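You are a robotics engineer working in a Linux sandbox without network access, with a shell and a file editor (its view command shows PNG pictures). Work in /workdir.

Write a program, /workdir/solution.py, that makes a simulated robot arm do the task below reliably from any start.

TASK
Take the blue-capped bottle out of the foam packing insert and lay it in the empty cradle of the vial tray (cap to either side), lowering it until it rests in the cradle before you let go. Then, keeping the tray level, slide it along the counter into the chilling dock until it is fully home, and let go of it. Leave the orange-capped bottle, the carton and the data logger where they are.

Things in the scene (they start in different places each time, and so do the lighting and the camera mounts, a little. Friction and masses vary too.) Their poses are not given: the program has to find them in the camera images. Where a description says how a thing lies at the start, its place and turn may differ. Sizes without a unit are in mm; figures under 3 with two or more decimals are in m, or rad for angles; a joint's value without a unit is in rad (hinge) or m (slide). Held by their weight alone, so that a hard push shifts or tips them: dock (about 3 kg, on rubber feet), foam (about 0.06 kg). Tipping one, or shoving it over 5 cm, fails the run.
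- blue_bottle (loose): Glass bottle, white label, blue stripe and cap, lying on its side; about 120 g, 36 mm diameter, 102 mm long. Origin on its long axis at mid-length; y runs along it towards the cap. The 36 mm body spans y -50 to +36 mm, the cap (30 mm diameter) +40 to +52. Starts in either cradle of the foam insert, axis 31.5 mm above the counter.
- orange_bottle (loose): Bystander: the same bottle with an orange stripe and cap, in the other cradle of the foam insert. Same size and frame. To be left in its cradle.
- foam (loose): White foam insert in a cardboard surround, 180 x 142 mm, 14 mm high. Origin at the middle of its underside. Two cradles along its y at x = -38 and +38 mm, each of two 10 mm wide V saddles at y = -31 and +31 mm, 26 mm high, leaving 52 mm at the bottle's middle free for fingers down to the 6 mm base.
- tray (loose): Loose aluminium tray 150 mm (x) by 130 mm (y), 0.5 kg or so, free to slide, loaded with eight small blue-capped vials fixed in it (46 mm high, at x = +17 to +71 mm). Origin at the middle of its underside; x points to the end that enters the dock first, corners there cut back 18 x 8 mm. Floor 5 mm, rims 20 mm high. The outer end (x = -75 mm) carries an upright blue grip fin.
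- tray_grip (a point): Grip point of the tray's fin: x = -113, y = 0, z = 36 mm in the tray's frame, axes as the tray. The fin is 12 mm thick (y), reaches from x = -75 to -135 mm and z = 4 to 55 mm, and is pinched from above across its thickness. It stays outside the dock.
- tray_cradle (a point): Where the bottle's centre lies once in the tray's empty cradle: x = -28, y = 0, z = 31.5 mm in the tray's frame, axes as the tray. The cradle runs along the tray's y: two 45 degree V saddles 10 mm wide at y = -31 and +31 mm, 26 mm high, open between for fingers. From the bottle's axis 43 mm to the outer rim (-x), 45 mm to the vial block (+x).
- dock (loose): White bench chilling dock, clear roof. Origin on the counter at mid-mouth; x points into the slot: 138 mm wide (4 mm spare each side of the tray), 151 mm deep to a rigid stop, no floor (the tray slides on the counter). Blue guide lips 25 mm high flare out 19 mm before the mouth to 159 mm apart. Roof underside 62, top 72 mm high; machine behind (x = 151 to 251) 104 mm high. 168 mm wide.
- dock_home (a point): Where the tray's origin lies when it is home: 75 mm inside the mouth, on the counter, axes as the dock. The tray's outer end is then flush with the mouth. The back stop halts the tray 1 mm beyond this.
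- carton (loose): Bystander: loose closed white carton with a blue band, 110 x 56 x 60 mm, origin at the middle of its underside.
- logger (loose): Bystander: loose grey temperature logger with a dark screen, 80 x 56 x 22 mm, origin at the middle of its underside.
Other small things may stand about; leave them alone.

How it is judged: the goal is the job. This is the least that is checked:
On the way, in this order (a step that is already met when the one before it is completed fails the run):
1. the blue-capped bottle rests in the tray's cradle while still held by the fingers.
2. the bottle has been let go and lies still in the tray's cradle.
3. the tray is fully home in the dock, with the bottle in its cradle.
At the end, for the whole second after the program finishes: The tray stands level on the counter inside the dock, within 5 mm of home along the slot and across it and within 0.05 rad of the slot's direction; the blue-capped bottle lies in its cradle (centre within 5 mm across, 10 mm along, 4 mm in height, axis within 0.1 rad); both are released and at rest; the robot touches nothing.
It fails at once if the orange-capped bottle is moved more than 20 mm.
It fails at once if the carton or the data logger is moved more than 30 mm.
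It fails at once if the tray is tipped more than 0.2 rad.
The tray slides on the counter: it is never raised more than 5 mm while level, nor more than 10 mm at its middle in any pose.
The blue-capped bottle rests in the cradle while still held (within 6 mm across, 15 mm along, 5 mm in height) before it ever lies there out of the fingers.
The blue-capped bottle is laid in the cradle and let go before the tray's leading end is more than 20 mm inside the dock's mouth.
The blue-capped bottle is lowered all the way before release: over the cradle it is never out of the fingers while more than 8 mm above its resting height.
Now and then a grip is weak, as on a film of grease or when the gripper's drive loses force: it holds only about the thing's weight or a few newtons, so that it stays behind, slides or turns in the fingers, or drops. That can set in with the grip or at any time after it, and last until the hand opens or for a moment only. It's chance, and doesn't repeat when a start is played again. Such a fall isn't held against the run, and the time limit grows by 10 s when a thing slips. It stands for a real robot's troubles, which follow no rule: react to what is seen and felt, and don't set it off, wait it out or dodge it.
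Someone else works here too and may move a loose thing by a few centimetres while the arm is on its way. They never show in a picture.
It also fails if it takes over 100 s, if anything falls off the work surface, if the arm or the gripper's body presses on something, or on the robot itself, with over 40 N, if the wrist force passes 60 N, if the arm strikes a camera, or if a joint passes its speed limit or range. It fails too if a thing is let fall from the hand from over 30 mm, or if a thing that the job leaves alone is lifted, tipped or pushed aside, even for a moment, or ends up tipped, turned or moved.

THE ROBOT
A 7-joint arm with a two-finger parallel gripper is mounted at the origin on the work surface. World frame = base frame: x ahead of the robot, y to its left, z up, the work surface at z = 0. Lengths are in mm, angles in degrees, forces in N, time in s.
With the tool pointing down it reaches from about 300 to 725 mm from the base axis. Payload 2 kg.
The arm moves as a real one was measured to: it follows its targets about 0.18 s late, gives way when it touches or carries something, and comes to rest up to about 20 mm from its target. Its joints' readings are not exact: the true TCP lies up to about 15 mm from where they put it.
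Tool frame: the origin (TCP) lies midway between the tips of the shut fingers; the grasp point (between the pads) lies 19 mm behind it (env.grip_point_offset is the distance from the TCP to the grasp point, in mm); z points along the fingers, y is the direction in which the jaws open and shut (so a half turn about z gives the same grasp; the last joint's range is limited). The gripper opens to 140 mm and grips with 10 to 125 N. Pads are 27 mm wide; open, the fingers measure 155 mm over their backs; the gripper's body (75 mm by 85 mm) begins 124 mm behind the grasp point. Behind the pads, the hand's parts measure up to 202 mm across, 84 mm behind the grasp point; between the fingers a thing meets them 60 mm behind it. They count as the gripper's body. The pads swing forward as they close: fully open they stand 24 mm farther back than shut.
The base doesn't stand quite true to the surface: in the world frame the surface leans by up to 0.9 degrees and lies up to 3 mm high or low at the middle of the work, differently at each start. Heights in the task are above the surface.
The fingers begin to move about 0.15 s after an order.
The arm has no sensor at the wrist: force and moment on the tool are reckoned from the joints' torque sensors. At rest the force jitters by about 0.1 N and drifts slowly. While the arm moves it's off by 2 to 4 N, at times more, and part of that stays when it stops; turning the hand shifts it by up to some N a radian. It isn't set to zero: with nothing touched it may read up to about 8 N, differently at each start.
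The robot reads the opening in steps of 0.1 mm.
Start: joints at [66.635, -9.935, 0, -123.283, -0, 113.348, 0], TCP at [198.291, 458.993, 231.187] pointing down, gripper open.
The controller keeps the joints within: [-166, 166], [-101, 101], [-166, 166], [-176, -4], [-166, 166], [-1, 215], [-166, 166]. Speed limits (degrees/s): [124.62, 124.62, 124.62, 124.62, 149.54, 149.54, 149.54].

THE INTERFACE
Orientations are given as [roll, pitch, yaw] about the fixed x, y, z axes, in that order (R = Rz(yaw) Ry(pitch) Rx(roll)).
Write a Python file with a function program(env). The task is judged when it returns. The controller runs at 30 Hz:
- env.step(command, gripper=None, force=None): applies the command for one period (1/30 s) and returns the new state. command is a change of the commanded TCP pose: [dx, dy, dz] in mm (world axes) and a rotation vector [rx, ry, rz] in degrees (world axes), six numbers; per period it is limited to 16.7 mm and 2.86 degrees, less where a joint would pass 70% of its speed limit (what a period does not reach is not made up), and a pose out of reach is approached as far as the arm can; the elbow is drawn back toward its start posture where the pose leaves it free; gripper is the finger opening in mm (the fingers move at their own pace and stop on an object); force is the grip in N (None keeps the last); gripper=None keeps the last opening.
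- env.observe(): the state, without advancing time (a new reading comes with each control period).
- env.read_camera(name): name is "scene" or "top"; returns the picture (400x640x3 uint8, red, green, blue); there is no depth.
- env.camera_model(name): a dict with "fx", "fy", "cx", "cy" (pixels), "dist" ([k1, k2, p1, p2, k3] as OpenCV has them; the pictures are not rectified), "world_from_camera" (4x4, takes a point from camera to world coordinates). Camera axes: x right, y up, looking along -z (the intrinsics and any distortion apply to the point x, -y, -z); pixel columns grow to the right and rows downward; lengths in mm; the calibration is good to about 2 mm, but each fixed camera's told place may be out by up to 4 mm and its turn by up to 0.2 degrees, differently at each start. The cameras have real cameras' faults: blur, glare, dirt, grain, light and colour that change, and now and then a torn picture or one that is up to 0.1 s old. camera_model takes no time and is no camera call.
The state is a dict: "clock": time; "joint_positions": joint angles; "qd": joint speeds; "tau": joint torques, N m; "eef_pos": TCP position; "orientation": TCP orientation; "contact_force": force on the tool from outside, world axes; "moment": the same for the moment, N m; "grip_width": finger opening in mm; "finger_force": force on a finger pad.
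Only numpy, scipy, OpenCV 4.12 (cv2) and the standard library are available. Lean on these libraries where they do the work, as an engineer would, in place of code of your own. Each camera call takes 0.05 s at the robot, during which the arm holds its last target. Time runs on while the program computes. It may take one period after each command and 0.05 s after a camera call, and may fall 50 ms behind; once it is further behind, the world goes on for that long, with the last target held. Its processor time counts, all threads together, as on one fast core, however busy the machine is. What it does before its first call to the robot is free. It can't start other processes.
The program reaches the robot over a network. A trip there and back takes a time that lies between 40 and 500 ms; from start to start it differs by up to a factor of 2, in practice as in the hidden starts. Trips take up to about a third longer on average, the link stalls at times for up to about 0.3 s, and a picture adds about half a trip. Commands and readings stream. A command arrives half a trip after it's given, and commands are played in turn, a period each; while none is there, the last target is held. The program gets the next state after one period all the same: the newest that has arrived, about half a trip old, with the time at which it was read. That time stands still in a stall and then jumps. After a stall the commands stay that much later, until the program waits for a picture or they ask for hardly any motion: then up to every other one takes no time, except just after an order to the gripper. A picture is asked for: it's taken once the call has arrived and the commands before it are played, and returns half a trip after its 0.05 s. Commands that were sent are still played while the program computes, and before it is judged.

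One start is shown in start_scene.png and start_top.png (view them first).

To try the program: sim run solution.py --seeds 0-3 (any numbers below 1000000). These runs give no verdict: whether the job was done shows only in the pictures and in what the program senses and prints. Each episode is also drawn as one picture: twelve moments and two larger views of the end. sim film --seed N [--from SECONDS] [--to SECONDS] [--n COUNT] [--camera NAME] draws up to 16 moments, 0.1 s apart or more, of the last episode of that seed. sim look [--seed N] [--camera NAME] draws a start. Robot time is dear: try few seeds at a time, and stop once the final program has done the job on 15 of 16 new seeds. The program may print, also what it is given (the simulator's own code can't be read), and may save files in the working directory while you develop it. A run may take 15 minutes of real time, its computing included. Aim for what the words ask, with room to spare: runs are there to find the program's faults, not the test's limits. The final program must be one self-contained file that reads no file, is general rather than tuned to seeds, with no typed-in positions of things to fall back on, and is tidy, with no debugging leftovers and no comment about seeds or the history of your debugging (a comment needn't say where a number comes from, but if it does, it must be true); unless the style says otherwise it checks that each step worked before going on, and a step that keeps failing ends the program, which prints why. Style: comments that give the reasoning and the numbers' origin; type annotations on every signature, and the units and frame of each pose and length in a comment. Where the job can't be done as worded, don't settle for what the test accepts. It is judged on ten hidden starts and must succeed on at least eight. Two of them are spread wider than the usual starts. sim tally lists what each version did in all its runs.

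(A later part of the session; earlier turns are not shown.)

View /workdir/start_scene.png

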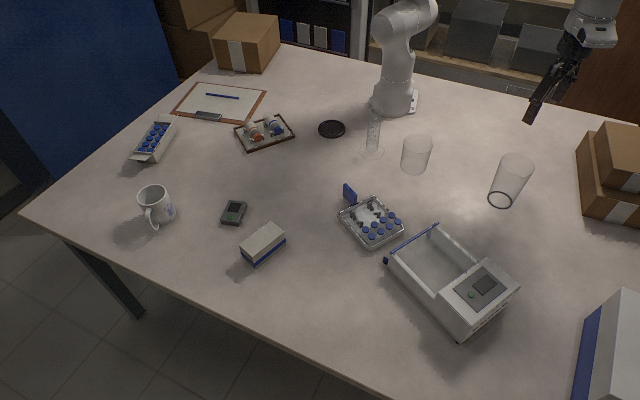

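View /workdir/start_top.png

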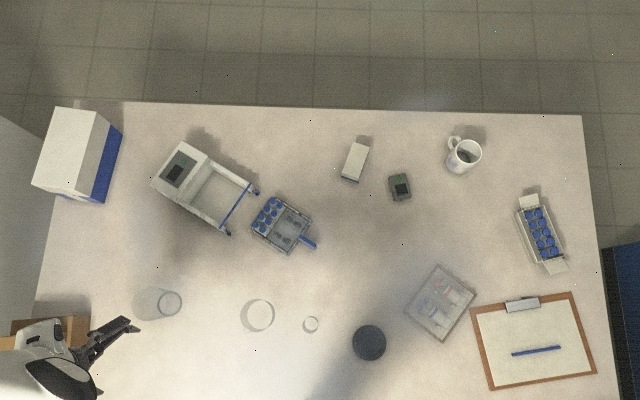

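```bash
cd /workdir; cat > solution.py <<'E'
"""Lay the blue-capped bottle in the vial tray and slide the tray into the chilling dock.

Things are found by drawing a model of their coloured parts and matching it to the pictures.
The arm hides its work from the top camera, so that camera only helps to search; everything is
measured with the scene camera. The hand is measured with the same camera, and touches the bare
counter twice to supply the depth which one camera lacks, so the errors of the camera mount, of
the counter's lean and of the joint readings all cancel.

Units: mm, degrees, N, s. Frames:
  counter frame: the world as the scene camera sees it, taking the counter to be z = 0.
  arm frame:     the world as the joint readings give it. HandEye converts between the two.
  own frame:     a thing's frame as the task describes it; for the hand, the tool frame.
"""
from __future__ import annotations

from collections import deque
from dataclasses import dataclass, replace
from itertools import product
from typing import Any, Callable, Iterable, Sequence

import cv2
import numpy as np
from numpy.typing import ArrayLike
from scipy.linalg import block_diag
from scipy.optimize import least_squares
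from scipy.spatial.transform import Rotation

Array = np.ndarray
Span = tuple[float, float]  # two bounds along one axis, mm

UP = np.array([0.0, 0.0, 1.0])
RATE = 30  # control periods per second

# Places from the task's description, mm, each in its thing's own frame.
FOAM_CRADLES = ((-38.0, 0.0, 31.5), (38.0, 0.0, 31.5))
TRAY_CRADLE = (-28.0, 0.0, 31.5)
TRAY_GRIP = (-113.0, 0.0, 36.0)
HOME_X = 75.0  # the tray's origin when home, along the dock's x
BOTTLE_RADIUS = 18.0
FIN_THICKNESS = 12.0

REACH = (300.0, 725.0)  # mm from the base axis, tool pointing down
HOVER = 90.0  # fingertip height, mm, counter frame: clears the carton (60) and the roof (72)
HIGH = 220.0  # fingertip height, mm, counter frame, for crossing the dock and the glassware
BOTTLE_OPENING = 56.0  # mm: 10 spare round the bottle, 7 from the fingers' backs to the tray's rim
FIN_OPENING = 50.0  # mm
GRIP = 40.0  # N
TRIES = 4  # per step
GOOD_MATCH = 0.6  # correlation of model and picture; things in plain view give 0.8 to 0.95


class Failed(Exception):
    """The job cannot go on; the message says why."""


# ---------------------------------------------------------------------------------- geometry

def wrap(angle: float) -> float:
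    """The same angle within -180..180 degrees."""
    return (angle + 180.0) % 360.0 - 180.0


def bearing(point: Array) -> float:
    """Direction of a point or vector about z, degrees."""
    return float(np.degrees(np.arctan2(point[1], point[0])))


def unit(vector: Array) -> Array:
    return vector / (np.linalg.norm(vector) + 1e-9)


@dataclass(frozen=True)
class Pose:
    """A thing's own frame in the counter frame: origin in mm, turn Rz(yaw) Rx(roll) in degrees."""
    origin: Array
    yaw: float
    roll: float = 0.0

    @property
    def axes(self) -> Array:
        return Rotation.from_euler("xz", [self.roll, self.yaw], degrees=True).as_matrix()

    def to_counter(self, points: ArrayLike) -> Array:
        return np.asarray(points) @ self.axes.T + self.origin

    def to_own(self, points: ArrayLike) -> Array:
        return (np.asarray(points) - self.origin) @ self.axes

    def moved(self, x: float, y: float, z: float = 0.0, yaw: float = 0.0, roll: float = 0.0) -> Pose:
        """Shifted by mm along its own level axes and the vertical, then turned by degrees."""
        return Pose(Pose(self.origin, self.yaw).to_counter([x, y, z]), self.yaw + yaw, self.roll + roll)


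@dataclass(frozen=True)
class Solid:
    """A convex part: its corners (mm) and how strongly it shows in the map it is matched to."""
    corners: Array
    shade: float = 1.0
    layer: int = 0  # lower layers are drawn first; within a layer, far parts first


def box(x: Span, y: Span, z: Span, shade: float = 1.0, layer: int = 0) -> Solid:
    return Solid(np.array(list(product(x, y, z)), float), shade, layer)


def cylinder(axis: int, centre: ArrayLike, radius: float, span: Span, shade: float = 1.0) -> Solid:
    """A cylinder along axis 0, 1 or 2; centre holds its other two coordinates. All in mm."""
    angles = np.linspace(0, 2 * np.pi, 16, endpoint=False)
    ring = radius * np.c_[np.cos(angles), np.sin(angles)] + centre
    return Solid(np.vstack([np.insert(ring, axis, end, axis=1) for end in span]), shade)


def placed(solids: Sequence[Solid], pose: Pose) -> list[Solid]:
    """Solids taken from their own frame to the counter frame."""
    axes = pose.axes
    return [replace(s, corners=s.corners @ axes.T + pose.origin) for s in solids]


def probes(xs: Iterable[float], ys: Iterable[float], z: float, lit: bool) -> list[tuple[float, ...]]:
    """A grid of points (mm, own frame) that should, or should not, show a thing's colour."""
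    return [(x, y, z, float(lit)) for x, y in product(xs, ys)]


@dataclass(frozen=True)
class Model:
    """What a thing looks like, in its own frame: solids for measuring, probes for searching."""
    name: str
    colour: str
    solids: list[Solid]
    probes: list[tuple[float, ...]]


# Sizes that the task does not give (vial caps, stripe, label, the bar on the dock's roof edge,
# its green button, the cardboard's thickness, the linkage) were measured in the cameras' pictures.
VIAL_X, VIAL_Y = (30.7, 57.3), (-45, -15, 15, 45)
TRAY = Model(
    "tray", "blue",
    [cylinder(2, xy, 10.2, (41, 46)) for xy in product(VIAL_X, VIAL_Y)]
    + [box((-135, -75), (-6, 6), (4, 55)), box((-75, -72), (-65, 65), (0, 20), 0)],
    probes(VIAL_X, VIAL_Y, 46, True) + probes((-85, -105, -125), (0,), 52, True)
    + probes((-85, -105, -125), (-35, 35), 52, False) + probes(VIAL_X, (-72, 72), 46, False)
    + probes((4, 84), VIAL_Y, 46, False) + probes((44,), (-30, 0, 30), 46, False))
DOCK = Model(
    "dock", "blue",
    [box((0, 3), (-84.5, 84.5), (62, 72)), cylinder(2, (200.5, -35), 6, (104, 108), 0.8)]
    + [Solid(np.array([(x, side * (y + t), z) for x, y in ((0, 69), (-19, 79.5))
                       for t in (0, 3) for z in (0, 25)]), 0.7) for side in (-1, 1)]
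    + [box((1, 30), (side * 69, side * 84), (0, 62), 0) for side in (-1, 1)],
    probes((2,), range(-75, 76, 25), 70, True) + probes((-14, 18), range(-75, 76, 25), 70, False)
    + probes((2,), (-100, 100), 70, False))
FOAM = Model(
    "foam", "brown",
    [box((-90, 90), (-71, 71), (0, 6), 1, -2), box((-87, 87), (-68, 68), (6, 6), 0, -1)]
    + [box((side * 87, side * 90), (-71, 71), (6, 14)) for side in (-1, 1)]
    + [box((-90, 90), (side * 68, side * 71), (6, 14)) for side in (-1, 1)],
    probes((-88, 88), (-50, -17, 17, 50), 10, True) + probes((-75, -38, 0, 38, 75), (-69, 69), 10, True)
    + probes((-106, 106), (-40, 0, 40), 10, False) + probes((-70, 0, 70), (-87, 87), 10, False)
    + probes((-72, 0, 72), (-45,), 10, False) + probes((-72, 0, 72), (45,), 10, False))
BOTTLE = Model(
    "blue-capped bottle", "blue",
    [cylinder(1, (0, 0), 15, (40, 52)), cylinder(1, (0, 0), 18.3, (8, 15)),
     cylinder(1, (0, 0), 18.2, (-25, 8), 0), cylinder(1, (0, 0), 18.2, (15, 23), 0)],
    probes((-7, 0, 7), (46,), 8, True) + probes((-5, 5), (11.5,), 17, True)
    + probes((-30, 30), (11.5, 46), 8, False) + probes((0,), (-25, -8, 76), 17, False))
BOTTLE_OUTLINE = [cylinder(1, (0, 0), 21, (-52, 55))]


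def fingers(opening: float, margin: float = 0.0) -> list[Solid]:
    """The two fingers in the tool frame, grown by a margin. All in mm."""
    # They swing on links 100 mm long and stand 24 mm back at the full 140 mm.
    tip = np.sqrt(100.0 ** 2 - (0.464 * opening) ** 2) - 100.0
    return [box((-12.7 - margin, 12.7 + margin),
                (side * (opening / 2 - margin), side * (opening / 2 + 7 + margin)),
                (tip - 65, tip + margin)) for side in (-1, 1)]


def linkage(opening: float) -> list[Solid]:
    """Generous bounds of the hand above its fingers, in the tool frame. All in mm."""
    outline = ((opening / 2 - 4, -48), (opening / 2 + 28, -53), (opening / 4 + 75, -130), (0, -150))
    return [Solid(np.array([(x, side * y, z) for x in (-22, 22) for y, z in outline]))
            for side in (-1, 1)] + [cylinder(2, (0, 0), 55, (-330, -140))]


# ------------------------------------------------------------------------------------ vision

class Camera:
    """A calibrated camera; it takes points in mm in the counter frame to pixels."""

    def __init__(self, model: dict[str, Any]) -> None:
        pose = np.array(model["world_from_camera"], float)
        self.position = pose[:3, 3]
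        self.axes = pose[:3, :3] * [1, -1, -1]  # OpenCV's camera axes
        self.matrix = np.array([[model["fx"], 0, model["cx"]], [0, model["fy"], model["cy"]], [0, 0, 1]])
        self.distortion = np.array(model["dist"], float)

    def project(self, points: Array) -> Array:
        local = (points.reshape(-1, 3) - self.position) @ self.axes
        return cv2.projectPoints(local, np.zeros(3), np.zeros(3), self.matrix, self.distortion)[0][:, 0]

    def draw(self, solids: Sequence[Solid], corner: ArrayLike, size: ArrayLike, fine: int = 4) -> Array:
        """The solids' shades in a window (pixels), oversampled and blurred like the pictures."""
        width, height = size
        canvas = np.zeros((height * fine, width * fine), np.float32)
        for solid in sorted(solids, key=lambda s: (s.layer, -np.linalg.norm(s.corners.mean(0) - self.position))):
            pixels = (self.project(solid.corners) - corner + 0.5) * fine - 0.5
            outline = cv2.convexHull(np.round(pixels * 16).astype(np.int32))
            cv2.fillConvexPoly(canvas, outline, solid.shade, shift=4)
        return cv2.GaussianBlur(cv2.resize(canvas, (width, height), interpolation=cv2.INTER_AREA), (0, 0), 0.9)

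    def covered(self, solids: Sequence[Solid], corner: ArrayLike, size: ArrayLike) -> Array:
        """Which pixels of a window the solids cover."""
        return self.draw([Solid(s.corners) for s in solids], corner, size, fine=1) > 0.15

    def plan_view(self, image: Array, xs: Array, ys: Array, z: float) -> Array:
        """The image sampled on a level grid (mm, counter frame), indexed [x, y]."""
        grid = np.stack(np.meshgrid(xs, ys, [z], indexing="ij"), -1)
        pixels = self.project(grid).reshape(len(xs), len(ys), 2).astype(np.float32)
        return cv2.remap(image, pixels, None, cv2.INTER_LINEAR)


class Picture:
    """One view, as maps of how blue, brown and dark each pixel is, whatever the light."""

    def __init__(self, camera: Camera, rgb: Array) -> None:
        self.camera = camera
        self.size = rgb.shape[1::-1]
        # The median of a wide neighbourhood is the bare counter: the local white.
        white = cv2.medianBlur(cv2.resize(rgb, None, fx=0.25, fy=0.25, interpolation=cv2.INTER_AREA), 19)
        smooth = cv2.GaussianBlur(rgb.astype(np.float32), (0, 0), 0.6)
        red, green, blue = cv2.split(smooth / (cv2.resize(white, self.size).astype(np.float32) + 1))
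        # Green counts as blue so that the dock's button shows too.
        tint = 2 * (blue - red + np.maximum(green - np.maximum(red, blue), 0)) / (red + green + blue + 1)
        # Coloured things are bright in one channel at least; the black fingers are in none.
        dark = np.clip(0.85 - np.maximum(np.maximum(red, green), blue), 0, None)
        self.maps = {"blue": np.maximum(tint, 0), "brown": np.maximum(-tint, 0), "dark": dark,
                     "grey": (red + green + blue) / 3}


def normalised(values: Array) -> Array:
    return unit(values - values.mean())


def fit(pictures: Sequence[Picture], colour: str, shape: Callable[[Array], list[Solid]], count: int,
        hidden: Sequence[Solid] = ()) -> tuple[Array, float]:
    """Adjust a shape's parameters (mm or degrees, from zero) until its drawing matches the pictures.

    Pixels behind the hidden solids are left out. Returns the parameters and the correlation.
    """
    def compare_with(picture: Picture, solids: list[Solid]) -> Callable[[list[Solid]], Array]:
        camera = picture.camera
        pixels = camera.project(np.vstack([s.corners for s in solids])).astype(int)
        corner = np.clip(pixels.min(0) - 7, 0, np.subtract(picture.size, 2))
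        end = np.clip(pixels.max(0) + 8, corner + 2, picture.size)
        size = end - corner
        used = cv2.dilate(camera.draw(solids, corner, size), np.ones((9, 9))) > 0.1
        used &= ~camera.covered(hidden, corner, size)
        if used.sum() < 30:
            return lambda _: np.ones(2)  # out of sight: the cost of no correlation at all
        seen = normalised(picture.maps[colour][corner[1]:end[1], corner[0]:end[0]][used].astype(float))
        return lambda drawn: normalised(camera.draw(drawn, corner, size)[used].astype(float)) - seen

    def residual(parameters: Array) -> Array:
        solids = shape(parameters)
        return np.concatenate([compare(solids) for compare in comparisons])

    def jacobian(parameters: Array) -> Array:
        # The drawing changes in quarter pixels, so the differences need steps as wide as that.
        return np.stack([residual(parameters + step) - residual(parameters - step)
                         for step in 0.75 * np.eye(count)], 1) / 1.5

    parameters = np.zeros(count)
    for _ in range(2):  # the second round centres the compared pixels on the first one's result
        comparisons = [compare_with(picture, shape(parameters)) for picture in pictures]
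        result = least_squares(residual, parameters, jacobian, x_scale=3.0, ftol=3e-3, max_nfev=8)
        shift, parameters = np.abs(result.x - parameters).max(), result.x
        if shift < 3:
            break
    return parameters, 1.0 - result.cost / len(pictures)


def refine(picture: Picture, model: Model, guess: Pose, hidden: Sequence[Solid] = ()) -> tuple[Pose, float]:
    """The pose near a guess, at the same height, that matches best, and its correlation."""
    def pose(p: Array) -> Pose:
        return guess.moved(p[0], p[1], yaw=p[2])

    parameters, match = fit([picture], model.colour, lambda p: placed(model.solids, pose(p)), 3, hidden)
    return pose(parameters), match


GRID = 4.0  # mm between the places that a search tries; its turns are 4 degrees apart


def search(pictures: Sequence[Picture], model: Model, centre: Array, half: Span, yaws: Array,
           hidden: Sequence[Solid] = ()) -> Pose:
    """The rough pose, within half (mm in x, y) of centre and at its height, whose probes match best."""
    points = np.array(model.probes)
    weights = normalised(points[:, 3]).astype(np.float32)
    pad = int(np.hypot(points[:, 0], points[:, 1]).max() / GRID) + 1
    nx, ny = (2 * int(h / GRID) + 1 for h in half)
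    xs, ys = (c + GRID * (np.arange(-pad, n + pad) - n // 2) for c, n in zip(centre, (nx, ny)))
    total = np.zeros((len(yaws), nx, ny), np.float32)
    for picture in pictures:
        image = picture.maps[model.colour] * ~picture.camera.covered(hidden, (0, 0), picture.size)
        image = cv2.GaussianBlur(image, (0, 0), 0.8)
        plans = {z: picture.camera.plan_view(image, xs, ys, centre[2] + z) for z in set(points[:, 2])}
        for scores, yaw in zip(total, yaws):
            cells = np.round(Pose(np.zeros(3), yaw).to_counter(points[:, :3]) / GRID).astype(int) + pad
            values = np.stack([plans[z][i:i + nx, j:j + ny] for (i, j, _), z in zip(cells, points[:, 2])])
            # Correlation, with a floor under the spread so that faint grain cannot score.
            match = np.einsum("p,pxy->xy", weights, values) / np.sqrt(len(points) * (values.var(0) + 0.03 ** 2))
            # The first picture sets the place; the cameras disagree on it by up to about 16 mm.
            scores += match if picture is pictures[0] else cv2.dilate(match, np.ones((9, 9)))
    k, i, j = np.unravel_index(total.argmax(), total.shape)
    return Pose(np.array([xs[i + pad], ys[j + pad], centre[2]]), float(yaws[k]))


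def search_everywhere(pictures: Sequence[Picture], model: Model, yaws: Array, z: float = 0.0) -> Pose:
    """Search all of the counter ahead that the arm can reach, for an origin at height z (mm)."""
    return search(pictures, model, np.array([470.0, 0.0, z]), (320, 680), yaws)


def track(picture: Picture, model: Model, last: Pose, hidden: Sequence[Solid]) -> tuple[Pose, float]:
    """Measure a thing again, allowing for someone having moved it by some centimetres."""
    rough = search([picture], model, last.origin, (72, 72), last.yaw + np.arange(-32, 33, 4), hidden)
    guesses = [last] if np.linalg.norm(rough.origin - last.origin) < 5 else [last, rough]
    return max((refine(picture, model, guess, hidden) for guess in guesses), key=lambda found: found[1])


def bare_spot(pictures: Sequence[Picture], wish: Array) -> Array:
    """A point of the counter near wish (mm, counter frame) with no edge in sight within 60 mm."""
    xs, ys = (c + np.arange(-260, 261, GRID) for c in wish[:2])
    x, y = np.meshgrid(xs, ys, indexing="ij")
    cost = np.hypot(x - wish[0], y - wish[1])
    disc = cv2.getStructuringElement(cv2.MORPH_ELLIPSE, (31, 31))
    for picture in pictures:
        grey = cv2.GaussianBlur(cv2.medianBlur(picture.maps["grey"], 3), (0, 0), 1.0)
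        edges = np.hypot(*np.gradient(grey))
        # An outline as faint as the white carton's costs as much as a detour of some 100 mm.
        cost += 4000 * cv2.dilate(picture.camera.plan_view(edges, xs, ys, 0.0), disc)
    radius = np.hypot(x, y)
    cost[(radius < REACH[0] + 110) | (radius > REACH[1] - 75)] = np.inf
    cost[np.hypot(x - wish[0], y - wish[1]) > 200] = np.inf  # the rest is the discs' border
    i, j = np.unravel_index(cost.argmin(), cost.shape)
    return np.array([xs[i], ys[j], 0.0])


class HandEye:
    """The fingertips' place in the counter frame less their place in the arm frame, in mm.

    It is some 10 mm and changes by about 1 mm per 100 mm, so it is estimated as a Gaussian process
    from measurements of single components: two from a picture, the vertical one from a touch.
    """

    def __init__(self) -> None:
        self.places = np.empty((0, 3))
        self.directions = np.empty((0, 3))
        self.values = np.empty(0)
        self.noises = np.empty(0)

    def add(self, place: Array, direction: Array, value: float, noise: float) -> None:
        self.places = np.vstack([self.places, place])
        self.directions = np.vstack([self.directions, direction])
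        self.values = np.append(self.values, value)
        self.noises = np.append(self.noises, noise)

    def offset(self, place: Array) -> Array:
        def kernel(a: Array, b: Array) -> Array:
            return 10.0 ** 2 * np.exp(-0.5 * np.sum((a - b) ** 2, -1) / 800.0 ** 2)

        gram = kernel(self.places[:, None], self.places) * (self.directions @ self.directions.T)
        weights = np.linalg.solve(gram + np.diag(self.noises ** 2), self.values)
        return (kernel(self.places, place) * weights) @ self.directions

    def to_arm(self, point: Array) -> Array:
        return point - self.offset(point)


# ------------------------------------------------------------------------------------ motion

def steering(free: Array | None = None, yaw: bool = True) -> Array:
    """Projects a pose error on the axes being held: all but a direction of travel, and maybe yaw."""
    return block_diag(np.eye(3) - (0 if free is None else np.outer(free, free)), np.diag([1, 1, yaw]))


class Arm:
    """Moves the tool, pointing down, in the arm frame.

    Friction leaves the arm some 5 mm and 2 degrees off its target, so the error is integrated into
    a trim on the command; but only on axes whose goal stands still, where the lag does no harm.
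    """
    TRIM_RATE = 1.8  # 1/s: stable with the 0.4 to 0.7 s of lag and network in the loop
    TRIM_LIMIT = np.array([20, 20, 20, 3, 3, 5])  # mm and degrees

    def __init__(self, env: Any) -> None:
        self.env = env
        self.state = env.observe()
        self.goal = self.position  # TCP, mm
        self.yaw = float(self.state["orientation"][2])  # degrees, not wrapped: it follows joint 7
        self.trim = np.zeros(6)  # mm and rotation vector in degrees
        self.sent = (self.position, self.rotation)
        self.trail: deque[Array] = deque([self.position], maxlen=7)  # the last 0.2 s of readings
        self.opening: float | None = None  # mm
        self.grip_force = GRIP

    @property
    def position(self) -> Array:
        return np.array(self.state["eef_pos"], float)

    @property
    def rotation(self) -> Rotation:
        return Rotation.from_euler("xyz", self.state["orientation"], degrees=True)

    @property
    def width(self) -> float:
        return float(self.state["grip_width"])

    @property
    def goal_rotation(self) -> Rotation:
        return Rotation.from_euler("xz", [180, self.yaw], degrees=True)

    @property
    def error(self) -> Array:
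        """Goal less reading: mm, and a rotation vector in degrees."""
        return np.r_[self.goal - self.position, (self.goal_rotation * self.rotation.inv()).as_rotvec(degrees=True)]

    def tick(self, held: Array | None = None) -> None:
        """Run one period, trimming the held axes."""
        position = self.goal + self.trim[:3]
        rotation = Rotation.from_rotvec(self.trim[3:], degrees=True) * self.goal_rotation
        step = np.r_[position - self.sent[0], (rotation * self.sent[1].inv()).as_rotvec(degrees=True)]
        # Stay within the controller's limits per period, since it would drop the excess.
        step /= max(1.0, np.linalg.norm(step[:3]) / 14.0, np.linalg.norm(step[3:]) / 2.8)
        self.sent = (self.sent[0] + step[:3], Rotation.from_rotvec(step[3:], degrees=True) * self.sent[1])
        clock = self.state["clock"]
        self.state = self.env.step(step, gripper=self.opening, force=self.grip_force)
        if self.state["clock"] > clock:  # a stalled link repeats its last reading
            self.trail.append(self.position)
            if held is not None:
                self.trim += self.TRIM_RATE / RATE * held @ self.error
                self.trim = np.clip(self.trim, -self.TRIM_LIMIT, self.TRIM_LIMIT)

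    def wait(self, seconds: float, held: Array | None = None) -> None:
        for _ in range(round(seconds * RATE)):
            self.tick(held)

    def rest(self) -> None:
        """Wait until the arm has caught up with its commands and stands still."""
        self.wait(0.35)
        for _ in range(RATE):
            if np.linalg.norm(self.trail[-1] - self.trail[0]) < 0.8:
                return
            self.tick()

    def settle(self, tolerance: float, seconds: float = 1.5) -> None:
        """Trim until within tolerance (mm; half as many degrees of yaw) of the goal."""
        for _ in range(round(seconds * RATE)):
            if np.linalg.norm(self.error[:3]) < tolerance and abs(self.error[5]) < tolerance / 2:
                return
            self.tick(steering())

    def swing(self, goal: Array, yaw: float) -> None:
        """Travel to a goal (mm, degrees) on an arc about the base, which keeps clear of its foot."""
        start, end = (np.array([np.hypot(*p[:2]), bearing(p), p[2], a])
                      for p, a in ((self.goal, self.yaw), (goal, yaw)))
        _, sweep, _, turn = np.abs(end - start)
        # Mean speeds, in mm/s and degrees/s, whose peaks stay within the controller's limits.
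        seconds = max(0.4, np.linalg.norm(goal - self.goal) / 230, sweep / 35, turn / 54,
                      abs((end - start) @ [0, 1, 0, -1]) / 64)
        for u in np.linspace(0, 1, round(seconds * RATE) + 1)[1:]:
            radius, angle, z, self.yaw = start + (end - start) * u * u * (3 - 2 * u)
            self.goal = np.array([radius * np.cos(np.radians(angle)), radius * np.sin(np.radians(angle)), z])
            self.tick(np.diag([0, 0, 0, 1, 1, 0]))

    def line(self, goal: Array, speed: float, yaw: float | None = None, guard: float = np.inf) -> bool:
        """Move straight to a goal (mm, degrees) at a mean speed (mm/s).

        Stops, and returns False, if the way is barred by more than guard newtons.
        """
        start, start_yaw = self.goal, self.yaw
        turn = 0.0 if yaw is None else yaw - start_yaw
        way = unit(goal - start)
        force = self.state["contact_force"]
        seconds = max(0.2, np.linalg.norm(goal - start) / speed, abs(turn) / 15)
        for u in np.linspace(0, 1, round(seconds * RATE) + 1)[1:]:
            share = u * u * (3 - 2 * u)
            self.goal, self.yaw = start + share * (goal - start), start_yaw + share * turn
            self.tick(steering(way, abs(turn) < 1))
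            if (force - self.state["contact_force"]) @ way > guard:
                self.ease(way)
                return False
        return True

    def feel(self, way: Array, distance: float, speed: float, threshold: float, steer: bool = True) -> bool:
        """Creep along a unit vector for up to distance (mm) at speed (mm/s); True if something stops it.

        The force reading errs by 2 to 4 N in motion, so a rise by threshold (N) only counts once
        the tool has also stopped advancing.
        """
        force = self.state["contact_force"]
        for _ in range(round(distance / speed * RATE)):
            self.goal = self.goal + way * speed / RATE
            self.tick(steering(way) if steer else None)
            rise = (force - self.state["contact_force"]) @ way
            stopped = (self.trail[-1] - self.trail[-4]) @ way < 0.3 * speed * 3 / RATE
            if rise > (threshold if stopped else threshold + 8):
                return True
        return False

    def ease(self, way: Array, press: float = 0.0) -> None:
        """Take back the command along a unit vector to press mm past the tool (about 1 N per mm)."""
        self.goal = self.goal - way * (self.error[:3] @ way)
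        self.trim[:3] += way * (press - self.trim[:3] @ way)

    def relax(self) -> None:
        """Command the pose that the tool has, so that it does not spring aside when it lets go."""
        self.goal, self.yaw = self.position, self.yaw - self.error[5]
        self.trim = np.r_[0.0, 0.0, 0.0, -self.error[3:]]

    def set_fingers(self, opening: float, force: float = GRIP) -> None:
        """Order an opening (mm) and wait until the fingers have reached it or stopped on something."""
        self.opening, self.grip_force = opening, force
        start = self.width
        widths: deque[float] = deque(maxlen=5)
        for period in range(int(2.5 * RATE)):
            clock = self.state["clock"]
            self.tick()
            if self.state["clock"] > clock:
                widths.append(self.width)
            under_way = abs(self.width - start) > 2 or period > RATE
            if abs(self.width - opening) < 1 or (under_way and len(widths) == 5 and np.ptp(widths) < 0.25):
                return

    def jaw_yaws(self, yaw: float, point: Array) -> list[float]:
        """The yaws (degrees) for the same grasp at a point that joint 7 allows, the nearest first."""
        # With the tool down, joint 7 is the bearing less the yaw; its range is 166 degrees each way.
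        options = [bearing(point) + wrap(yaw + half - bearing(point)) for half in (0, 180)]
        return sorted((y for y in options if abs(y - bearing(point)) < 155), key=lambda y: abs(y - self.yaw))


# --------------------------------------------------------------------------------------- job

class Job:
    """The steps of the task. Poses and points are in the counter frame, in mm and degrees."""

    def __init__(self, env: Any) -> None:
        self.env = env
        self.arm = Arm(env)
        self.hand_eye = HandEye()
        self.cameras = {name: Camera(env.camera_model(name)) for name in ("scene", "top")}
        self.parking = (self.arm.goal, self.arm.yaw)  # arm frame; both cameras see past the arm here
        self.arm.opening = 0.0  # shut, for touching the counter
        self.arm.tick()
        self.first_views = self.survey()
        self.tray = self.find(TRAY, np.arange(0, 360, 4))
        # The dock's bar looks alike from both sides, but the tray's leading end points into the slot.
        self.dock = self.find(DOCK, self.tray.yaw + np.arange(-88, 89, 4))
        self.foam = self.find(FOAM, np.arange(0, 180, 4))
        self.bottle = self.bottle_in_cradle(self.first_views[0], self.foam_cradles(), [])
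        if self.bottle is None:
            raise Failed("no blue-capped bottle can be seen in the foam")
        self.first_bottle = self.bottle
        self.in_hand = Pose(np.zeros(3), 0.0)  # the held bottle: from the TCP, and from the hand's yaw

    # ---- looking

    def say(self, text: str) -> None:
        print(f"{self.arm.state['clock']:5.1f} s  {text}")

    def look(self, name: str = "scene", frames: int = 1) -> Picture:
        """A picture; the median of three frames is rid of grain and of a torn frame."""
        rgb = np.median([self.env.read_camera(name) for _ in range(frames)], 0).astype(np.uint8)
        self.arm.state = self.env.observe()
        return Picture(self.cameras[name], rgb)

    def survey(self) -> list[Picture]:
        return [self.look("scene", 3), self.look("top")]

    def find(self, model: Model, yaws: Array) -> Pose:
        for _ in range(TRIES):
            rough = search_everywhere(self.first_views, model, yaws)
            pose, match = refine(self.first_views[0], model, rough, self.clutter(model, rough))
            if match > GOOD_MATCH:
                self.say(f"{model.name} at {pose.origin[:2].round()} mm, {pose.yaw:.1f} degrees, match {match:.2f}")
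                return pose
            self.first_views = self.survey()
        raise Failed(f"the {model.name} cannot be found")

    def hand(self) -> Pose:
        """The tool frame, as well as it is known."""
        position = self.arm.position
        return Pose(position + self.hand_eye.offset(position), self.arm.yaw - self.arm.error[5], 180.0)

    def hand_outline(self) -> list[Solid]:
        return placed(fingers(self.arm.width, 2.0) + linkage(self.arm.width), self.hand())

    def clutter(self, model: Model, pose: Pose) -> list[Solid]:
        """The parts of other things that hide a thing from the scene camera or share its colour."""
        if model is FOAM:
            return [s for xyz in FOAM_CRADLES for s in placed(BOTTLE_OUTLINE, pose.moved(*xyz))]
        if model is DOCK:
            return placed(TRAY.solids[:-1], self.tray) + placed(BOTTLE_OUTLINE, self.tray.moved(*TRAY_CRADLE))
        solids = placed(BOTTLE_OUTLINE, pose.moved(*TRAY_CRADLE))
        return solids + self.dock_outline() if hasattr(self, "dock") else solids

    def dock_outline(self) -> list[Solid]:
        """The dock's blue parts, its machine and the wall on the scene camera's side."""
        side = np.sign(self.dock.to_own(self.cameras["scene"].position)[1])
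        walls = [box((151, 251), (-84, 84), (0, 104)), box((0, 151), (side * 69, side * 84), (0, 68))]
        return placed([s for s in DOCK.solids if s.shade] + walls, self.dock)

    def remeasure(self, picture: Picture, model: Model, last: Pose, hidden: Sequence[Solid] = ()) -> Pose:
        """Where a thing is now; further pictures are taken if the given one does not show it well."""
        hidden = [*hidden, *self.hand_outline()]
        for _ in range(TRIES):
            pose, match = track(picture, model, last, hidden + self.clutter(model, last))
            if np.linalg.norm(pose.origin - last.origin) > 5:  # its clutter has moved with it
                pose, match = refine(picture, model, pose, hidden + self.clutter(model, pose))
            if match > GOOD_MATCH:
                return pose
            picture = self.look(frames=3)
        raise Failed(f"the {model.name} is lost from sight")

    def measure_hand(self, picture: Picture, spread: int) -> bool:
        """Find the fingertips within spread (mm) of where they should be, and tell HandEye."""
        hand, width = self.hand(), self.arm.width
        ray = unit(hand.origin - picture.camera.position)
        sideways = unit(np.cross(ray, UP))
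        across = np.array([sideways, np.cross(sideways, ray)])  # the two directions a picture measures

        def fitted(start: Array) -> tuple[Array, float]:
            def tool(p: Array) -> Pose:
                return replace(hand, origin=hand.origin + (start + p) @ across)

            shift, match = fit([picture], "dark", lambda p: placed(fingers(width), tool(p)), 2,
                               placed(linkage(width), tool(np.zeros(2))))
            return start + shift, match

        starts = product(range(-spread, spread + 1, 10), repeat=2)
        shift, _ = max((fitted(np.array(start, float)) for start in starts), key=lambda found: found[1])
        shift, match = fitted(shift)
        if match < 0.8 or np.linalg.norm(shift) > 2.5 * spread + 8:
            return False
        offset = hand.origin + shift @ across - self.arm.position
        for direction in across:
            self.hand_eye.add(hand.origin, direction, offset @ direction, 0.8)
        return True

    def foam_cradles(self) -> list[Pose]:
        return [self.foam.moved(*xyz) for xyz in FOAM_CRADLES]

    def seating(self, picture: Picture, seat: Pose, hidden: Sequence[Solid]) -> Array | None:
        """How far (mm) the bottle lies along and above a pose; None if it is not seen about there."""
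        shift, match = fit([picture], "blue", lambda p: placed(BOTTLE.solids, seat.moved(0, *p)), 2, hidden)
        return shift if match > GOOD_MATCH else None

    def bottle_in_cradle(self, picture: Picture, cradles: Sequence[Pose], hidden: Sequence[Solid]) -> Pose | None:
        """The bottle's pose if it lies in one of the cradles, which fix all but its place along them."""
        found = []
        for cradle, half in product(cradles, (0, 180)):
            seat = cradle.moved(0, 0, yaw=half)
            (along,), match = fit([picture], "blue", lambda p: placed(BOTTLE.solids, seat.moved(0, p[0])), 1, hidden)
            found.append((match, seat.moved(0, along)))
        match, pose = max(found, key=lambda f: f[0])
        return pose if match > GOOD_MATCH + 0.1 else None

    def find_dropped_bottle(self) -> Pose:
        """Move the arm aside and search both views for the bottle, wherever it has come to lie."""
        self.rise(HIGH)
        self.arm.swing(*self.parking)
        self.arm.rest()
        for _ in range(TRIES):
            views = self.survey()
            self.foam = self.remeasure(views[0], FOAM, self.foam)
            self.tray = self.remeasure(views[0], TRAY, self.tray)
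            seated = self.bottle_in_cradle(views[0], self.foam_cradles() + [self.tray.moved(*TRAY_CRADLE)], [])
            if seated is not None:
                return seated
            for view, first in zip(views, self.first_views):  # blank what was blue before, but for the bottle
                old = cv2.dilate(first.maps["blue"], np.ones((3, 3)))
                old[first.camera.covered(placed(BOTTLE_OUTLINE, self.first_bottle), (0, 0), first.size)] = 0
                view.maps["blue"] = np.maximum(view.maps["blue"] - old, 0)
                view.maps["blue"][view.camera.covered(placed(TRAY.solids[:-1], self.tray), (0, 0), view.size)] = 0
            pose, match = max((self.triangulate(views, search_everywhere(views, BOTTLE, np.arange(0, 360, 10), z))
                               for z in (BOTTLE_RADIUS, 45.0)), key=lambda found: found[1])
            if match > GOOD_MATCH:
                return pose
        raise Failed("the dropped bottle cannot be found")

    def triangulate(self, views: Sequence[Picture], rough: Pose) -> tuple[Pose, float]:
        """The loose bottle's pose and match: flat on the counter, or at any height on the foam or tray."""
        pose, match = refine(views[0], BOTTLE, rough)
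        for model, thing, half in ((FOAM, self.foam, (90, 71)), (TRAY, self.tray, (75, 65))):
            if np.all(np.abs(thing.to_own(pose.origin)[:2]) < np.add(half, 15)):
                # Shift the top camera to agree with the scene camera on the thing beneath.
                rough_top = search(views[1:], model, thing.origin, (24, 24), np.array([thing.yaw]))
                views[1].camera.position += thing.origin - refine(views[1], model, rough_top)[0].origin
                shift, match = fit(views, "blue", lambda p: placed(BOTTLE.solids, pose.moved(*p)), 5)
                return pose.moved(*shift), match
        return (pose, match) if rough.origin[2] == BOTTLE_RADIUS else (pose, 0.0)

    # ---- moving

    def rise(self, height: float, speed: float = 110.0) -> None:
        """Go straight up until the fingertips are at a height (mm), at speed (mm/s)."""
        self.arm.line(self.arm.goal + UP * max(height - self.hand().origin[2] + self.arm.error[2] * -1, 0), speed)

    def hover(self, point: Array, yaw: float) -> None:
        """Bring the fingertips to rest above a point."""
        if not REACH[0] - 20 < np.hypot(*point[:2]) < REACH[1] + 20:
            raise Failed(f"{point[:2].round()} mm is out of reach")
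        goal = self.hand_eye.to_arm(np.r_[point[:2], HOVER])
        if self.arm.goal[2] > goal[2] + 30:  # come over the top of tall things
            self.arm.swing(np.r_[goal[:2], self.arm.goal[2] - 20], yaw)
            self.arm.line(goal, 160)
        else:
            self.arm.swing(goal, yaw)
        self.arm.rest()

    def descend(self, tips: Array, yaw: float) -> bool:
        """Line up above a fingertip place and go down to it; False if something is in the way."""
        arm, goal = self.arm, self.hand_eye.to_arm(tips)
        arm.line(np.r_[goal[:2], arm.goal[2]], 60, yaw)
        arm.settle(2.5)
        if not arm.line(goal, 55, guard=9):
            return False
        force = arm.state["contact_force"][2]
        arm.wait(0.35, steering(UP))
        if arm.state["contact_force"][2] - force > 7:
            arm.ease(-UP)
            return False
        arm.settle(1.3)
        return True

    # ---- the steps

    def touch_counter(self, wish: Array, yaw: float) -> None:
        """Measure the hand in all three directions at a bare spot near wish."""
        arm = self.arm
        spot = bare_spot(self.first_views, wish)
        first = len(self.hand_eye.values) == 0
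        # The readings and the counter together may be 25 mm out; 10 mm after the first touch.
        doubt = 25.0 if first else 10.0
        above = self.hand_eye.to_arm(spot + UP * (doubt + 3))
        arm.swing(np.r_[above[:2], max(arm.goal[2] - 20, HOVER)], yaw)
        arm.line(above, 130)
        arm.wait(0.3, steering(UP))
        if not arm.feel(-UP, 2 * doubt + 30, 22, 4):
            raise Failed("the fingers did not meet the counter")
        self.hand_eye.add(spot, UP, -arm.position[2], 0.4)
        arm.ease(-UP)
        self.rise(18, 60)
        arm.rest()
        if not any(self.measure_hand(self.look(), 10 if first or tried else 0) for tried in range(TRIES)):
            raise Failed("the fingertips cannot be seen")
        self.say(f"at {spot[:2].round()} mm the hand is {self.hand_eye.offset(spot).round(1)} mm from its reading")
        self.rise(HOVER, 140)

    def calibrate(self) -> None:
        """Touch the counter beside the tray and beside the foam, turning the hand for the bottle on the way."""
        cradle = self.tray.to_counter(TRAY_CRADLE)
        way = unit(self.bottle.origin - cradle)
        # Of the two yaws for the bottle, the one that leaves joint 7 nearer the middle of its range.
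        yaw = min(self.arm.jaw_yaws(self.bottle.yaw + 90, self.bottle.origin),
                  key=lambda y: abs(y - bearing(self.bottle.origin)))
        self.touch_counter(cradle + 100 * way, bearing(cradle) - 30)
        self.touch_counter(self.bottle.origin - 100 * way, yaw)

    def holds(self, thickness: float) -> bool:
        """Whether the fingers are shut on something about that thick (mm)."""
        return abs(self.arm.width - thickness) < 5

    def held_bottle(self) -> Pose:
        hand = self.hand()
        return Pose(hand.origin + self.in_hand.origin, hand.yaw + self.in_hand.yaw, self.in_hand.roll)

    def sight_bottle(self, picture: Picture) -> Pose | None:
        """The bottle, if it still lies in its cradle or about where it was."""
        hidden = self.hand_outline()
        for model, name, places in ((FOAM, "foam", FOAM_CRADLES), (TRAY, "tray", (TRAY_CRADLE,))):
            thing = getattr(self, name)
            if np.linalg.norm(thing.origin - self.bottle.origin) < 100:
                thing = self.remeasure(picture, model, thing)
                setattr(self, name, thing)
                seated = self.bottle_in_cradle(picture, [thing.moved(*xyz) for xyz in places], hidden)
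                if seated is not None:
                    return seated
        pose, match = refine(picture, BOTTLE, self.bottle, hidden)
        return pose if match > GOOD_MATCH + 0.1 and np.linalg.norm(pose.origin - self.bottle.origin) < 6 else None

    def pick_bottle(self) -> bool:
        """Grip the bottle about its middle and lift it; False if it is not firmly in the hand."""
        arm = self.arm
        arm.opening = BOTTLE_OPENING
        self.hover(self.bottle.origin, arm.jaw_yaws(self.bottle.yaw + 90, self.bottle.origin)[0])
        picture = self.look()
        self.measure_hand(picture, 0)
        bottle = self.sight_bottle(picture) or self.sight_bottle(self.look(frames=3))
        if bottle is None:
            self.say("the bottle is not where it was")
            self.bottle = self.find_dropped_bottle()
            return False
        self.bottle = bottle
        # Tips 17.5 mm below the axis put it near the pads' middle and stay 8 mm above the foam's base.
        tips = np.r_[bottle.origin[:2], max(bottle.origin[2] - 17.5, 4.0)]
        yaw = arm.jaw_yaws(bottle.yaw + 90, tips)[0]
        if not self.descend(tips, yaw) and self.hand().origin[2] > bottle.origin[2] - 5:
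            self.say("the fingers met something on the way down to the bottle")
            self.rise(HOVER)
            return False
        arm.set_fingers(0.0)
        self.in_hand = Pose(UP * (bottle.origin - self.hand().origin), wrap(bottle.yaw - yaw), bottle.roll)
        grip_height = self.hand().origin[2]
        if self.holds(2 * BOTTLE_RADIUS):
            self.rise(HOVER, 70)
            arm.rest()
            shift = self.seating(self.look(), self.held_bottle(), self.hand_outline())
            self.say(f"lifted: fingers {arm.width:.1f} mm apart, bottle shifted by {shift} mm")
            if self.holds(2 * BOTTLE_RADIUS):
                if shift is None or np.linalg.norm(shift) < 7:  # unseen if its cap is behind the hand
                    return True
                self.say("the bottle has slipped in the fingers: putting it back")
                arm.line(arm.goal - UP * (HOVER - grip_height - 25), 60, guard=9)
                arm.feel(-UP, 45, 18, 4)
                arm.ease(-UP, 3)
                arm.wait(0.3)
        else:
            self.say(f"the fingers shut to {arm.width:.1f} mm, not on the bottle")
        self.let_go(BOTTLE_OPENING)
        return False

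    def let_go(self, opening: float) -> None:
        """Open the fingers to opening (mm) and lift them clear."""
        self.arm.relax()
        self.arm.set_fingers(opening)
        self.rise(HOVER, 80)

    def lay_bottle(self) -> bool:
        """Carry the bottle to the tray, seat it and let go; False if it does not end up in the cradle."""
        arm = self.arm
        cradle = self.tray.to_counter(TRAY_CRADLE)
        # With the cap towards the scene camera, the hand does not hide how the bottle is seated.
        to_camera = bearing(self.cameras["scene"].position - cradle)
        yaw = min(arm.jaw_yaws(self.tray.yaw + 90, cradle),
                  key=lambda y: abs(wrap(y + self.in_hand.yaw + 90 - to_camera)))
        self.hover(cradle, yaw)
        along = 0.0  # mm towards the cap by which the bottle has proved to lie off the hand's middle
        for _ in range(TRIES):
            if not self.holds(2 * BOTTLE_RADIUS):
                self.say("the bottle has dropped")
                self.bottle = self.find_dropped_bottle()
                return False
            self.tray = self.remeasure(self.look(), TRAY, self.tray, placed(BOTTLE_OUTLINE, self.held_bottle()))
            yaw = arm.yaw + wrap(2 * (self.tray.yaw + 90 - arm.yaw)) / 2
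            seat = Pose(self.tray.to_counter(TRAY_CRADLE), yaw + self.in_hand.yaw)
            tips = seat.moved(0, -along).origin - self.in_hand.origin
            # Stop 10 mm short, then feel the rest unsteered so that the V saddles centre the bottle.
            if self.descend(tips + 10 * UP, yaw):
                arm.feel(-UP, 35, 14, 4, steer=False)
            if not self.holds(2 * BOTTLE_RADIUS):
                continue
            # Pressed lightly in a loose grip, a bottle that has tilted in the fingers comes level.
            arm.ease(-UP, 9)
            arm.grip_force = 12.0
            arm.wait(0.5)
            shift = self.seating(self.look(), seat, self.hand_outline())
            height = self.hand().origin[2] - tips[2]
            self.say(f"in the cradle: hand {height:.1f} mm high, bottle off by {shift} mm")
            if abs(height) < 4 if shift is None else abs(shift[0]) < 6 and (abs(shift[1]) < 3.5 or abs(height) < 3):
                self.bottle = seat
                self.let_go(BOTTLE_OPENING - 2)
                return True
            along += 0.0 if shift is None else shift[0]
            arm.grip_force = GRIP
            arm.ease(-UP)
            self.rise(HOVER, 70)
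            arm.rest()
        raise Failed("the bottle will not seat in the tray's cradle")

    def hover_at_fin(self) -> Picture:
        """Bring the open fingers above the fin, and measure the hand, the tray and the dock."""
        self.arm.opening = FIN_OPENING
        grip = self.tray.to_counter(TRAY_GRIP)
        # The yaw that leaves joint 7 most room for turning the tray.
        self.hover(grip, min(self.arm.jaw_yaws(self.tray.yaw, grip), key=lambda y: abs(y - bearing(grip))))
        picture = self.look()
        self.measure_hand(picture, 0)
        self.measure_tray_and_dock(picture)
        return picture

    def measure_tray_and_dock(self, picture: Picture) -> None:
        self.tray = self.remeasure(picture, TRAY, self.tray)
        self.dock = self.remeasure(picture, DOCK, self.dock)

    def tray_in_dock(self) -> tuple[float, float, float]:
        """The tray's x and y (mm) and yaw (degrees) in the dock's frame."""
        x, y, _ = self.dock.to_own(self.tray.origin)
        return x, y, wrap(self.tray.yaw - self.dock.yaw)

    def load_tray(self) -> None:
        """Get the bottle into the cradle, ending above the fin with the bottle seen to lie there."""
        for _ in range(TRIES + 2):
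            if self.pick_bottle() and self.lay_bottle():
                picture = self.hover_at_fin()
                cradle = self.tray.moved(*TRAY_CRADLE)
                bottle = self.bottle_in_cradle(picture, [cradle], self.hand_outline())
                self.bottle = bottle or self.find_dropped_bottle()
                off = cradle.to_own(self.bottle.origin)
                self.say(f"the bottle lies {off.round(1)} mm from the cradle's middle")
                if np.all(np.abs(off) < (4, 8, 4)):
                    if bottle is None:
                        self.hover_at_fin()
                    return
        raise Failed("the bottle could not be brought into the tray")

    def slide_tray(self, target: Pose, speed: float) -> bool:
        """Slide the gripped tray to a pose at speed (mm/s); False if it is blocked."""
        arm, hand = self.arm, self.hand()
        goal = self.hand_eye.to_arm(target.to_counter(self.tray.to_own(hand.origin)) * [1, 1, 0] + self.fin_height * UP)
        grip = self.tray.to_own(hand.origin), self.tray.yaw - hand.yaw
        free = arm.line(goal, speed, hand.yaw + wrap(target.yaw - self.tray.yaw), guard=14)
        arm.wait(0.35, steering(unit(goal - self.hand_eye.to_arm(hand.origin))))
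        self.follow_hand(grip)
        return free

    def follow_hand(self, grip: tuple[Array, float]) -> None:
        """Expect the tray where the hand has it, by the TCP's place in it (mm) and their yaws' difference."""
        hand = self.hand()
        self.tray = Pose(hand.origin, hand.yaw + grip[1]).moved(-grip[0][0], -grip[0][1], -hand.origin[2])

    def line_up_tray(self) -> bool:
        """Bring the gripped tray onto the slot's axis; False if it slips in the fingers or is blocked."""
        for _ in range(TRIES):
            expected = self.tray
            self.measure_tray_and_dock(self.look())
            x, y, yaw = self.tray_in_dock()
            self.say(f"tray in the dock's frame: {x:.1f}, {y:.1f} mm, {yaw:.1f} degrees")
            held_at = self.tray.to_own(self.hand().origin) - TRAY_GRIP
            if not self.holds(FIN_THICKNESS) or np.linalg.norm(held_at[:2]) > 9:
                return False
            # The slot leaves 4 mm each side; once the tray is in it, it is lined up by the walls.
            if x > -45 or (abs(y) < 3 and abs(y + 75 * np.radians(yaw)) < 3.5 and abs(yaw) < 2):
                return True
            # Turn it only where its corners clear the guide lips, which stand out 19 mm.
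            clear = -75 - 19 - 8 - 65 * abs(np.sin(np.radians(yaw)))
            if x > clear + 4 and not self.slide_tray(replace(self.dock.moved(clear, y), yaw=self.tray.yaw), 40):
                return False
            grip = self.tray.to_own(self.hand().origin), self.tray.yaw - self.hand().yaw
            if not self.slide_tray(self.dock.moved(np.clip(x, -125, clear), 0), 40):
                return False
            self.arm.settle(1.5)
            self.follow_hand(grip)
        return False

    def push_home(self) -> None:
        """Slide the lined-up tray in, creeping the last of the way until the back stop is felt."""
        grip = self.tray.to_own(self.hand().origin), self.tray.yaw - self.hand().yaw
        if self.tray_in_dock()[0] > HOME_X - 8 or self.slide_tray(self.dock.moved(HOME_X - 5, 0), 50):
            self.arm.feel(self.dock.axes[:, 0], 30, 12, 5)
        self.arm.ease(self.dock.axes[:, 0], 5)
        self.arm.wait(0.2)
        self.follow_hand(grip)

    def dock_tray(self) -> None:
        """From above the fin: grip it, slide the tray home, let go and look, until it is home."""
        arm = self.arm
        for _ in range(TRIES):
            tips = self.tray.to_counter(TRAY_GRIP) - UP * self.env.grip_point_offset
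            if self.descend(tips, arm.jaw_yaws(self.tray.yaw, tips)[0]):
                arm.set_fingers(0.0)
                # Aim 1 mm lower while sliding, to err towards the counter rather than lift the tray.
                self.fin_height = self.hand().origin[2] - 1.0
                if self.line_up_tray():
                    self.push_home()
                else:
                    self.say("the tray does not follow the hand: gripping it afresh")
            self.let_go(FIN_OPENING)
            self.hover_at_fin()
            x, y, yaw = self.tray_in_dock()
            self.say(f"let go: tray {x - HOME_X:.1f} mm along and {y:.1f} mm across from home, {yaw:.1f} degrees")
            if x > HOME_X - 3 and abs(y) < 5 and abs(yaw) < 2.5:
                return
        raise Failed("the tray will not go home")


def program(env: Any) -> None:
    try:
        job = Job(env)
        job.calibrate()
        job.load_tray()
        job.dock_tray()
        job.say("done")
    except Failed as reason:
        print(f"stopped: {reason}")
E
cat > tail.py <<'E'


_program = program
def program(env):
    import pickle, os, traceback
    log=[];pics=[];jobs=[]
    class P:
        grip_point_offset=env.grip_point_offset
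        def observe(s): return env.observe()
        def camera_model(s,n): return env.camera_model(n)
        def read_camera(s,n):
            im=env.read_camera(n); pics.append((n,im,env.observe())); return im
        def step(s,c,gripper=None,force=None):
            st=env.step(c,gripper=gripper,force=force); a=arms[0]
            log.append((st,a.goal.copy(),a.yaw,a.trim.copy(),gripper,force)); return st
    arms=[];oi=Arm.__init__
    def ini(s,e): arms.append(s); oi(s,e)
    Arm.__init__=ini
    om=Job.measure_hand
    def mh(s,p,sp):
        h=s.hand().origin; r=om(s,p,sp); print('      hand',r,h.round(),(s.hand().origin-h).round(1)); return r
    Job.measure_hand=mh
    global track
    ot=track
    def tr(p,m,l,h):
        r=ot(p,m,l,h); print('      track',m.name,(r[0].origin-l.origin).round(1)[:2],round(r[0].yaw-l.yaw,1),round(r[1],2)); return r
    track=tr
    try: _program(P())
    except Exception: print(traceback.format_exc())
    finally: Arm.__init__=oi; Job.measure_hand=om; track=ot
    k=len([f for f in os.listdir('d') if f.startswith('run')])
    pickle.dump((log,pics,env.camera_model('scene'),env.camera_model('top')),open(f'd/run{k}.pkl','wb')); print('saved',k)
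E
cat > off1.py <<'E'
import solution as S, numpy as np, cv2, time
from util import load
class Env:
    grip_point_offset=18.8
    def __init__(s,d): s.d=d; s.i=0
    def observe(s): return dict(clock=0.,eef_pos=np.array([198,458,229.]),orientation=np.array([180,0,66.6]),grip_width=140.,contact_force=np.zeros(3))
    def step(s,*a,**k): return s.observe()
    def camera_model(s,n): return s.d[n+'_m']
    def read_camera(s,n): s.i+=1; return s.d[n][s.i%3]
if __name__=='__main__':
  ims=[]
  for k in range(12):
    d=load(k);t=time.process_time();j=S.Job(Env(d));print(k,'bottle',j.foam.to_own(j.bottle.origin).round(1),round(j.bottle.yaw),np.round(j.tray_in_dock(),1),round(time.process_time()-t,2))
    c=j.tray.to_counter(S.TRAY_CRADLE);w=S.unit(j.bottle.origin-c);im=d['top'][0][:,:,::-1].copy()
    for p in(c+100*w,j.bottle.origin-100*w):
        s=S.bare_spot(j.first_views,p);uv=j.cameras['top'].project(s)[0];cv2.circle(im,tuple(uv.astype(int)),19,(0,0,255))
    ims.append(im[110:350,170:510])
  cv2.imwrite('z.png',np.vstack([np.hstack(ims[i*4:i*4+4]) for i in range(3)]))
E
OMP_NUM_THREADS=1 python3 off1.py
```

View /workdir/z.png

```text
  0.0 s  tray at [525. 169.] mm, 53.2 degrees, match 0.93
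  0.0 s  dock at [625. 238.] mm, 46.7 degrees, match 0.93
  0.0 s  foam at [ 549. -251.] mm, 157.1 degrees, match 0.98
0 bottle [-38.    1.6  31.5] 337 [-119.5   25.7    6.6] 2.99
  0.0 s  tray at [511. 163.] mm, 63.7 degrees, match 0.94
  0.0 s  dock at [556. 285.] mm, 67.9 degrees, match 0.92
  0.0 s  foam at [ 573. -296.] mm, 25.7 degrees, match 0.96
1 bottle [-38.   -0.   31.5] 26 [-129.5   -3.9   -4.2] 2.32
  0.0 s  tray at [518. 151.] mm, 32.9 degrees, match 0.89
  0.0 s  dock at [609. 232.] mm, 48.7 degrees, match 0.89
  0.0 s  foam at [ 570. -235.] mm, 170.4 degrees, match 0.93
2 bottle [-38.   -0.3  31.5] 350 [-121.8   15.2  -15.8] 2.21
  0.0 s  tray at [551.  98.] mm, 47.6 degrees, match 0.90
  0.0 s  dock at [613. 216.] mm, 59.7 degrees, match 0.90
  0.0 s  foam at [ 455. -285.] mm, 169.7 degrees, match 0.94
3 bottle [38.   1.4 31.5] 350 [-132.7   -5.9  -12.1] 1.71
  0.0 s  tray at [536. 192.] mm, 37.1 degrees, match 0.92
  0.0 s  dock at [613. 289.] mm, 48.2 degrees, match 0.90
  0.0 s  foam at [ 544. -345.] mm, 15.7 degrees, match 0.97
4 bottle [-38.   -0.4  31.5] 16 [-124.    -7.   -11.1] 2.16
  0.0 s  tray at [538. 109.] mm, 37.6 degrees, match 0.90
  0.0 s  dock at [613. 220.] mm, 53.1 degrees, match 0.94
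  0.0 s  foam at [ 453. -321.] mm, 156.1 degrees, match 0.93
5 bottle [-38.    1.6  31.5] 336 [-134.5   -6.8  -15.5] 1.94
  0.0 s  tray at [538. 233.] mm, 48.7 degrees, match 0.92
  0.0 s  dock at [610. 324.] mm, 54.8 degrees, match 0.91
  0.0 s  foam at [ 504. -312.] mm, 33.9 degrees, match 0.93
6 bottle [38.  -4.6 31.5] 34 [-115.5    6.5   -6.1] 1.94
  0.0 s  tray at [445. 265.] mm, 61.4 degrees, match 0.96
  0.0 s  dock at [541. 354.] mm, 51.4 degrees, match 0.96
  0.0 s  foam at [ 568. -361.] mm, 163.3 degrees, match 0.95
7 bottle [38.   2.3 31.5] 343 [-129.1   20.3    9.9] 1.93
  0.0 s  tray at [505. 279.] mm, 59.2 degrees, match 0.91
  0.0 s  dock at [551. 389.] mm, 63.9 degrees, match 0.95
  0.0 s  foam at [ 431. -387.] mm, 155.0 degrees, match 0.94
8 bottle [38.   6.6 31.5] 335 [-118.9   -6.8   -4.8] 1.89
  0.0 s  tray at [517. 239.] mm, 76.7 degrees, match 0.95
  0.0 s  dock at [592. 339.] mm, 63.9 degrees, match 0.90
  0.0 s  foam at [ 531. -363.] mm, 143.0 degrees, match 0.98
9 bottle [-38.   -0.1  31.5] 323 [-122.4   23.8   12.9] 1.68
  0.0 s  tray at [563.  81.] mm, 59.8 degrees, match 0.93
  0.0 s  dock at [627. 191.] mm, 49.7 degrees, match 0.96
  0.0 s  foam at [ 439. -334.] mm, 147.6 degrees, match 0.95
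10 bottle [38.   0.8 31.5] 328 [-125.3  -22.2   10.1] 2.02
  0.0 s  tray at [489. 219.] mm, 34.3 degrees, match 0.94
  0.0 s  dock at [596. 299.] mm, 46.9 degrees, match 0.96
  0.0 s  foam at [ 518. -365.] mm, 1.0 degrees, match 0.96
11 bottle [-38.   -3.5  31.5] 1 [-131.2   24.   -12.6] 2.09
```

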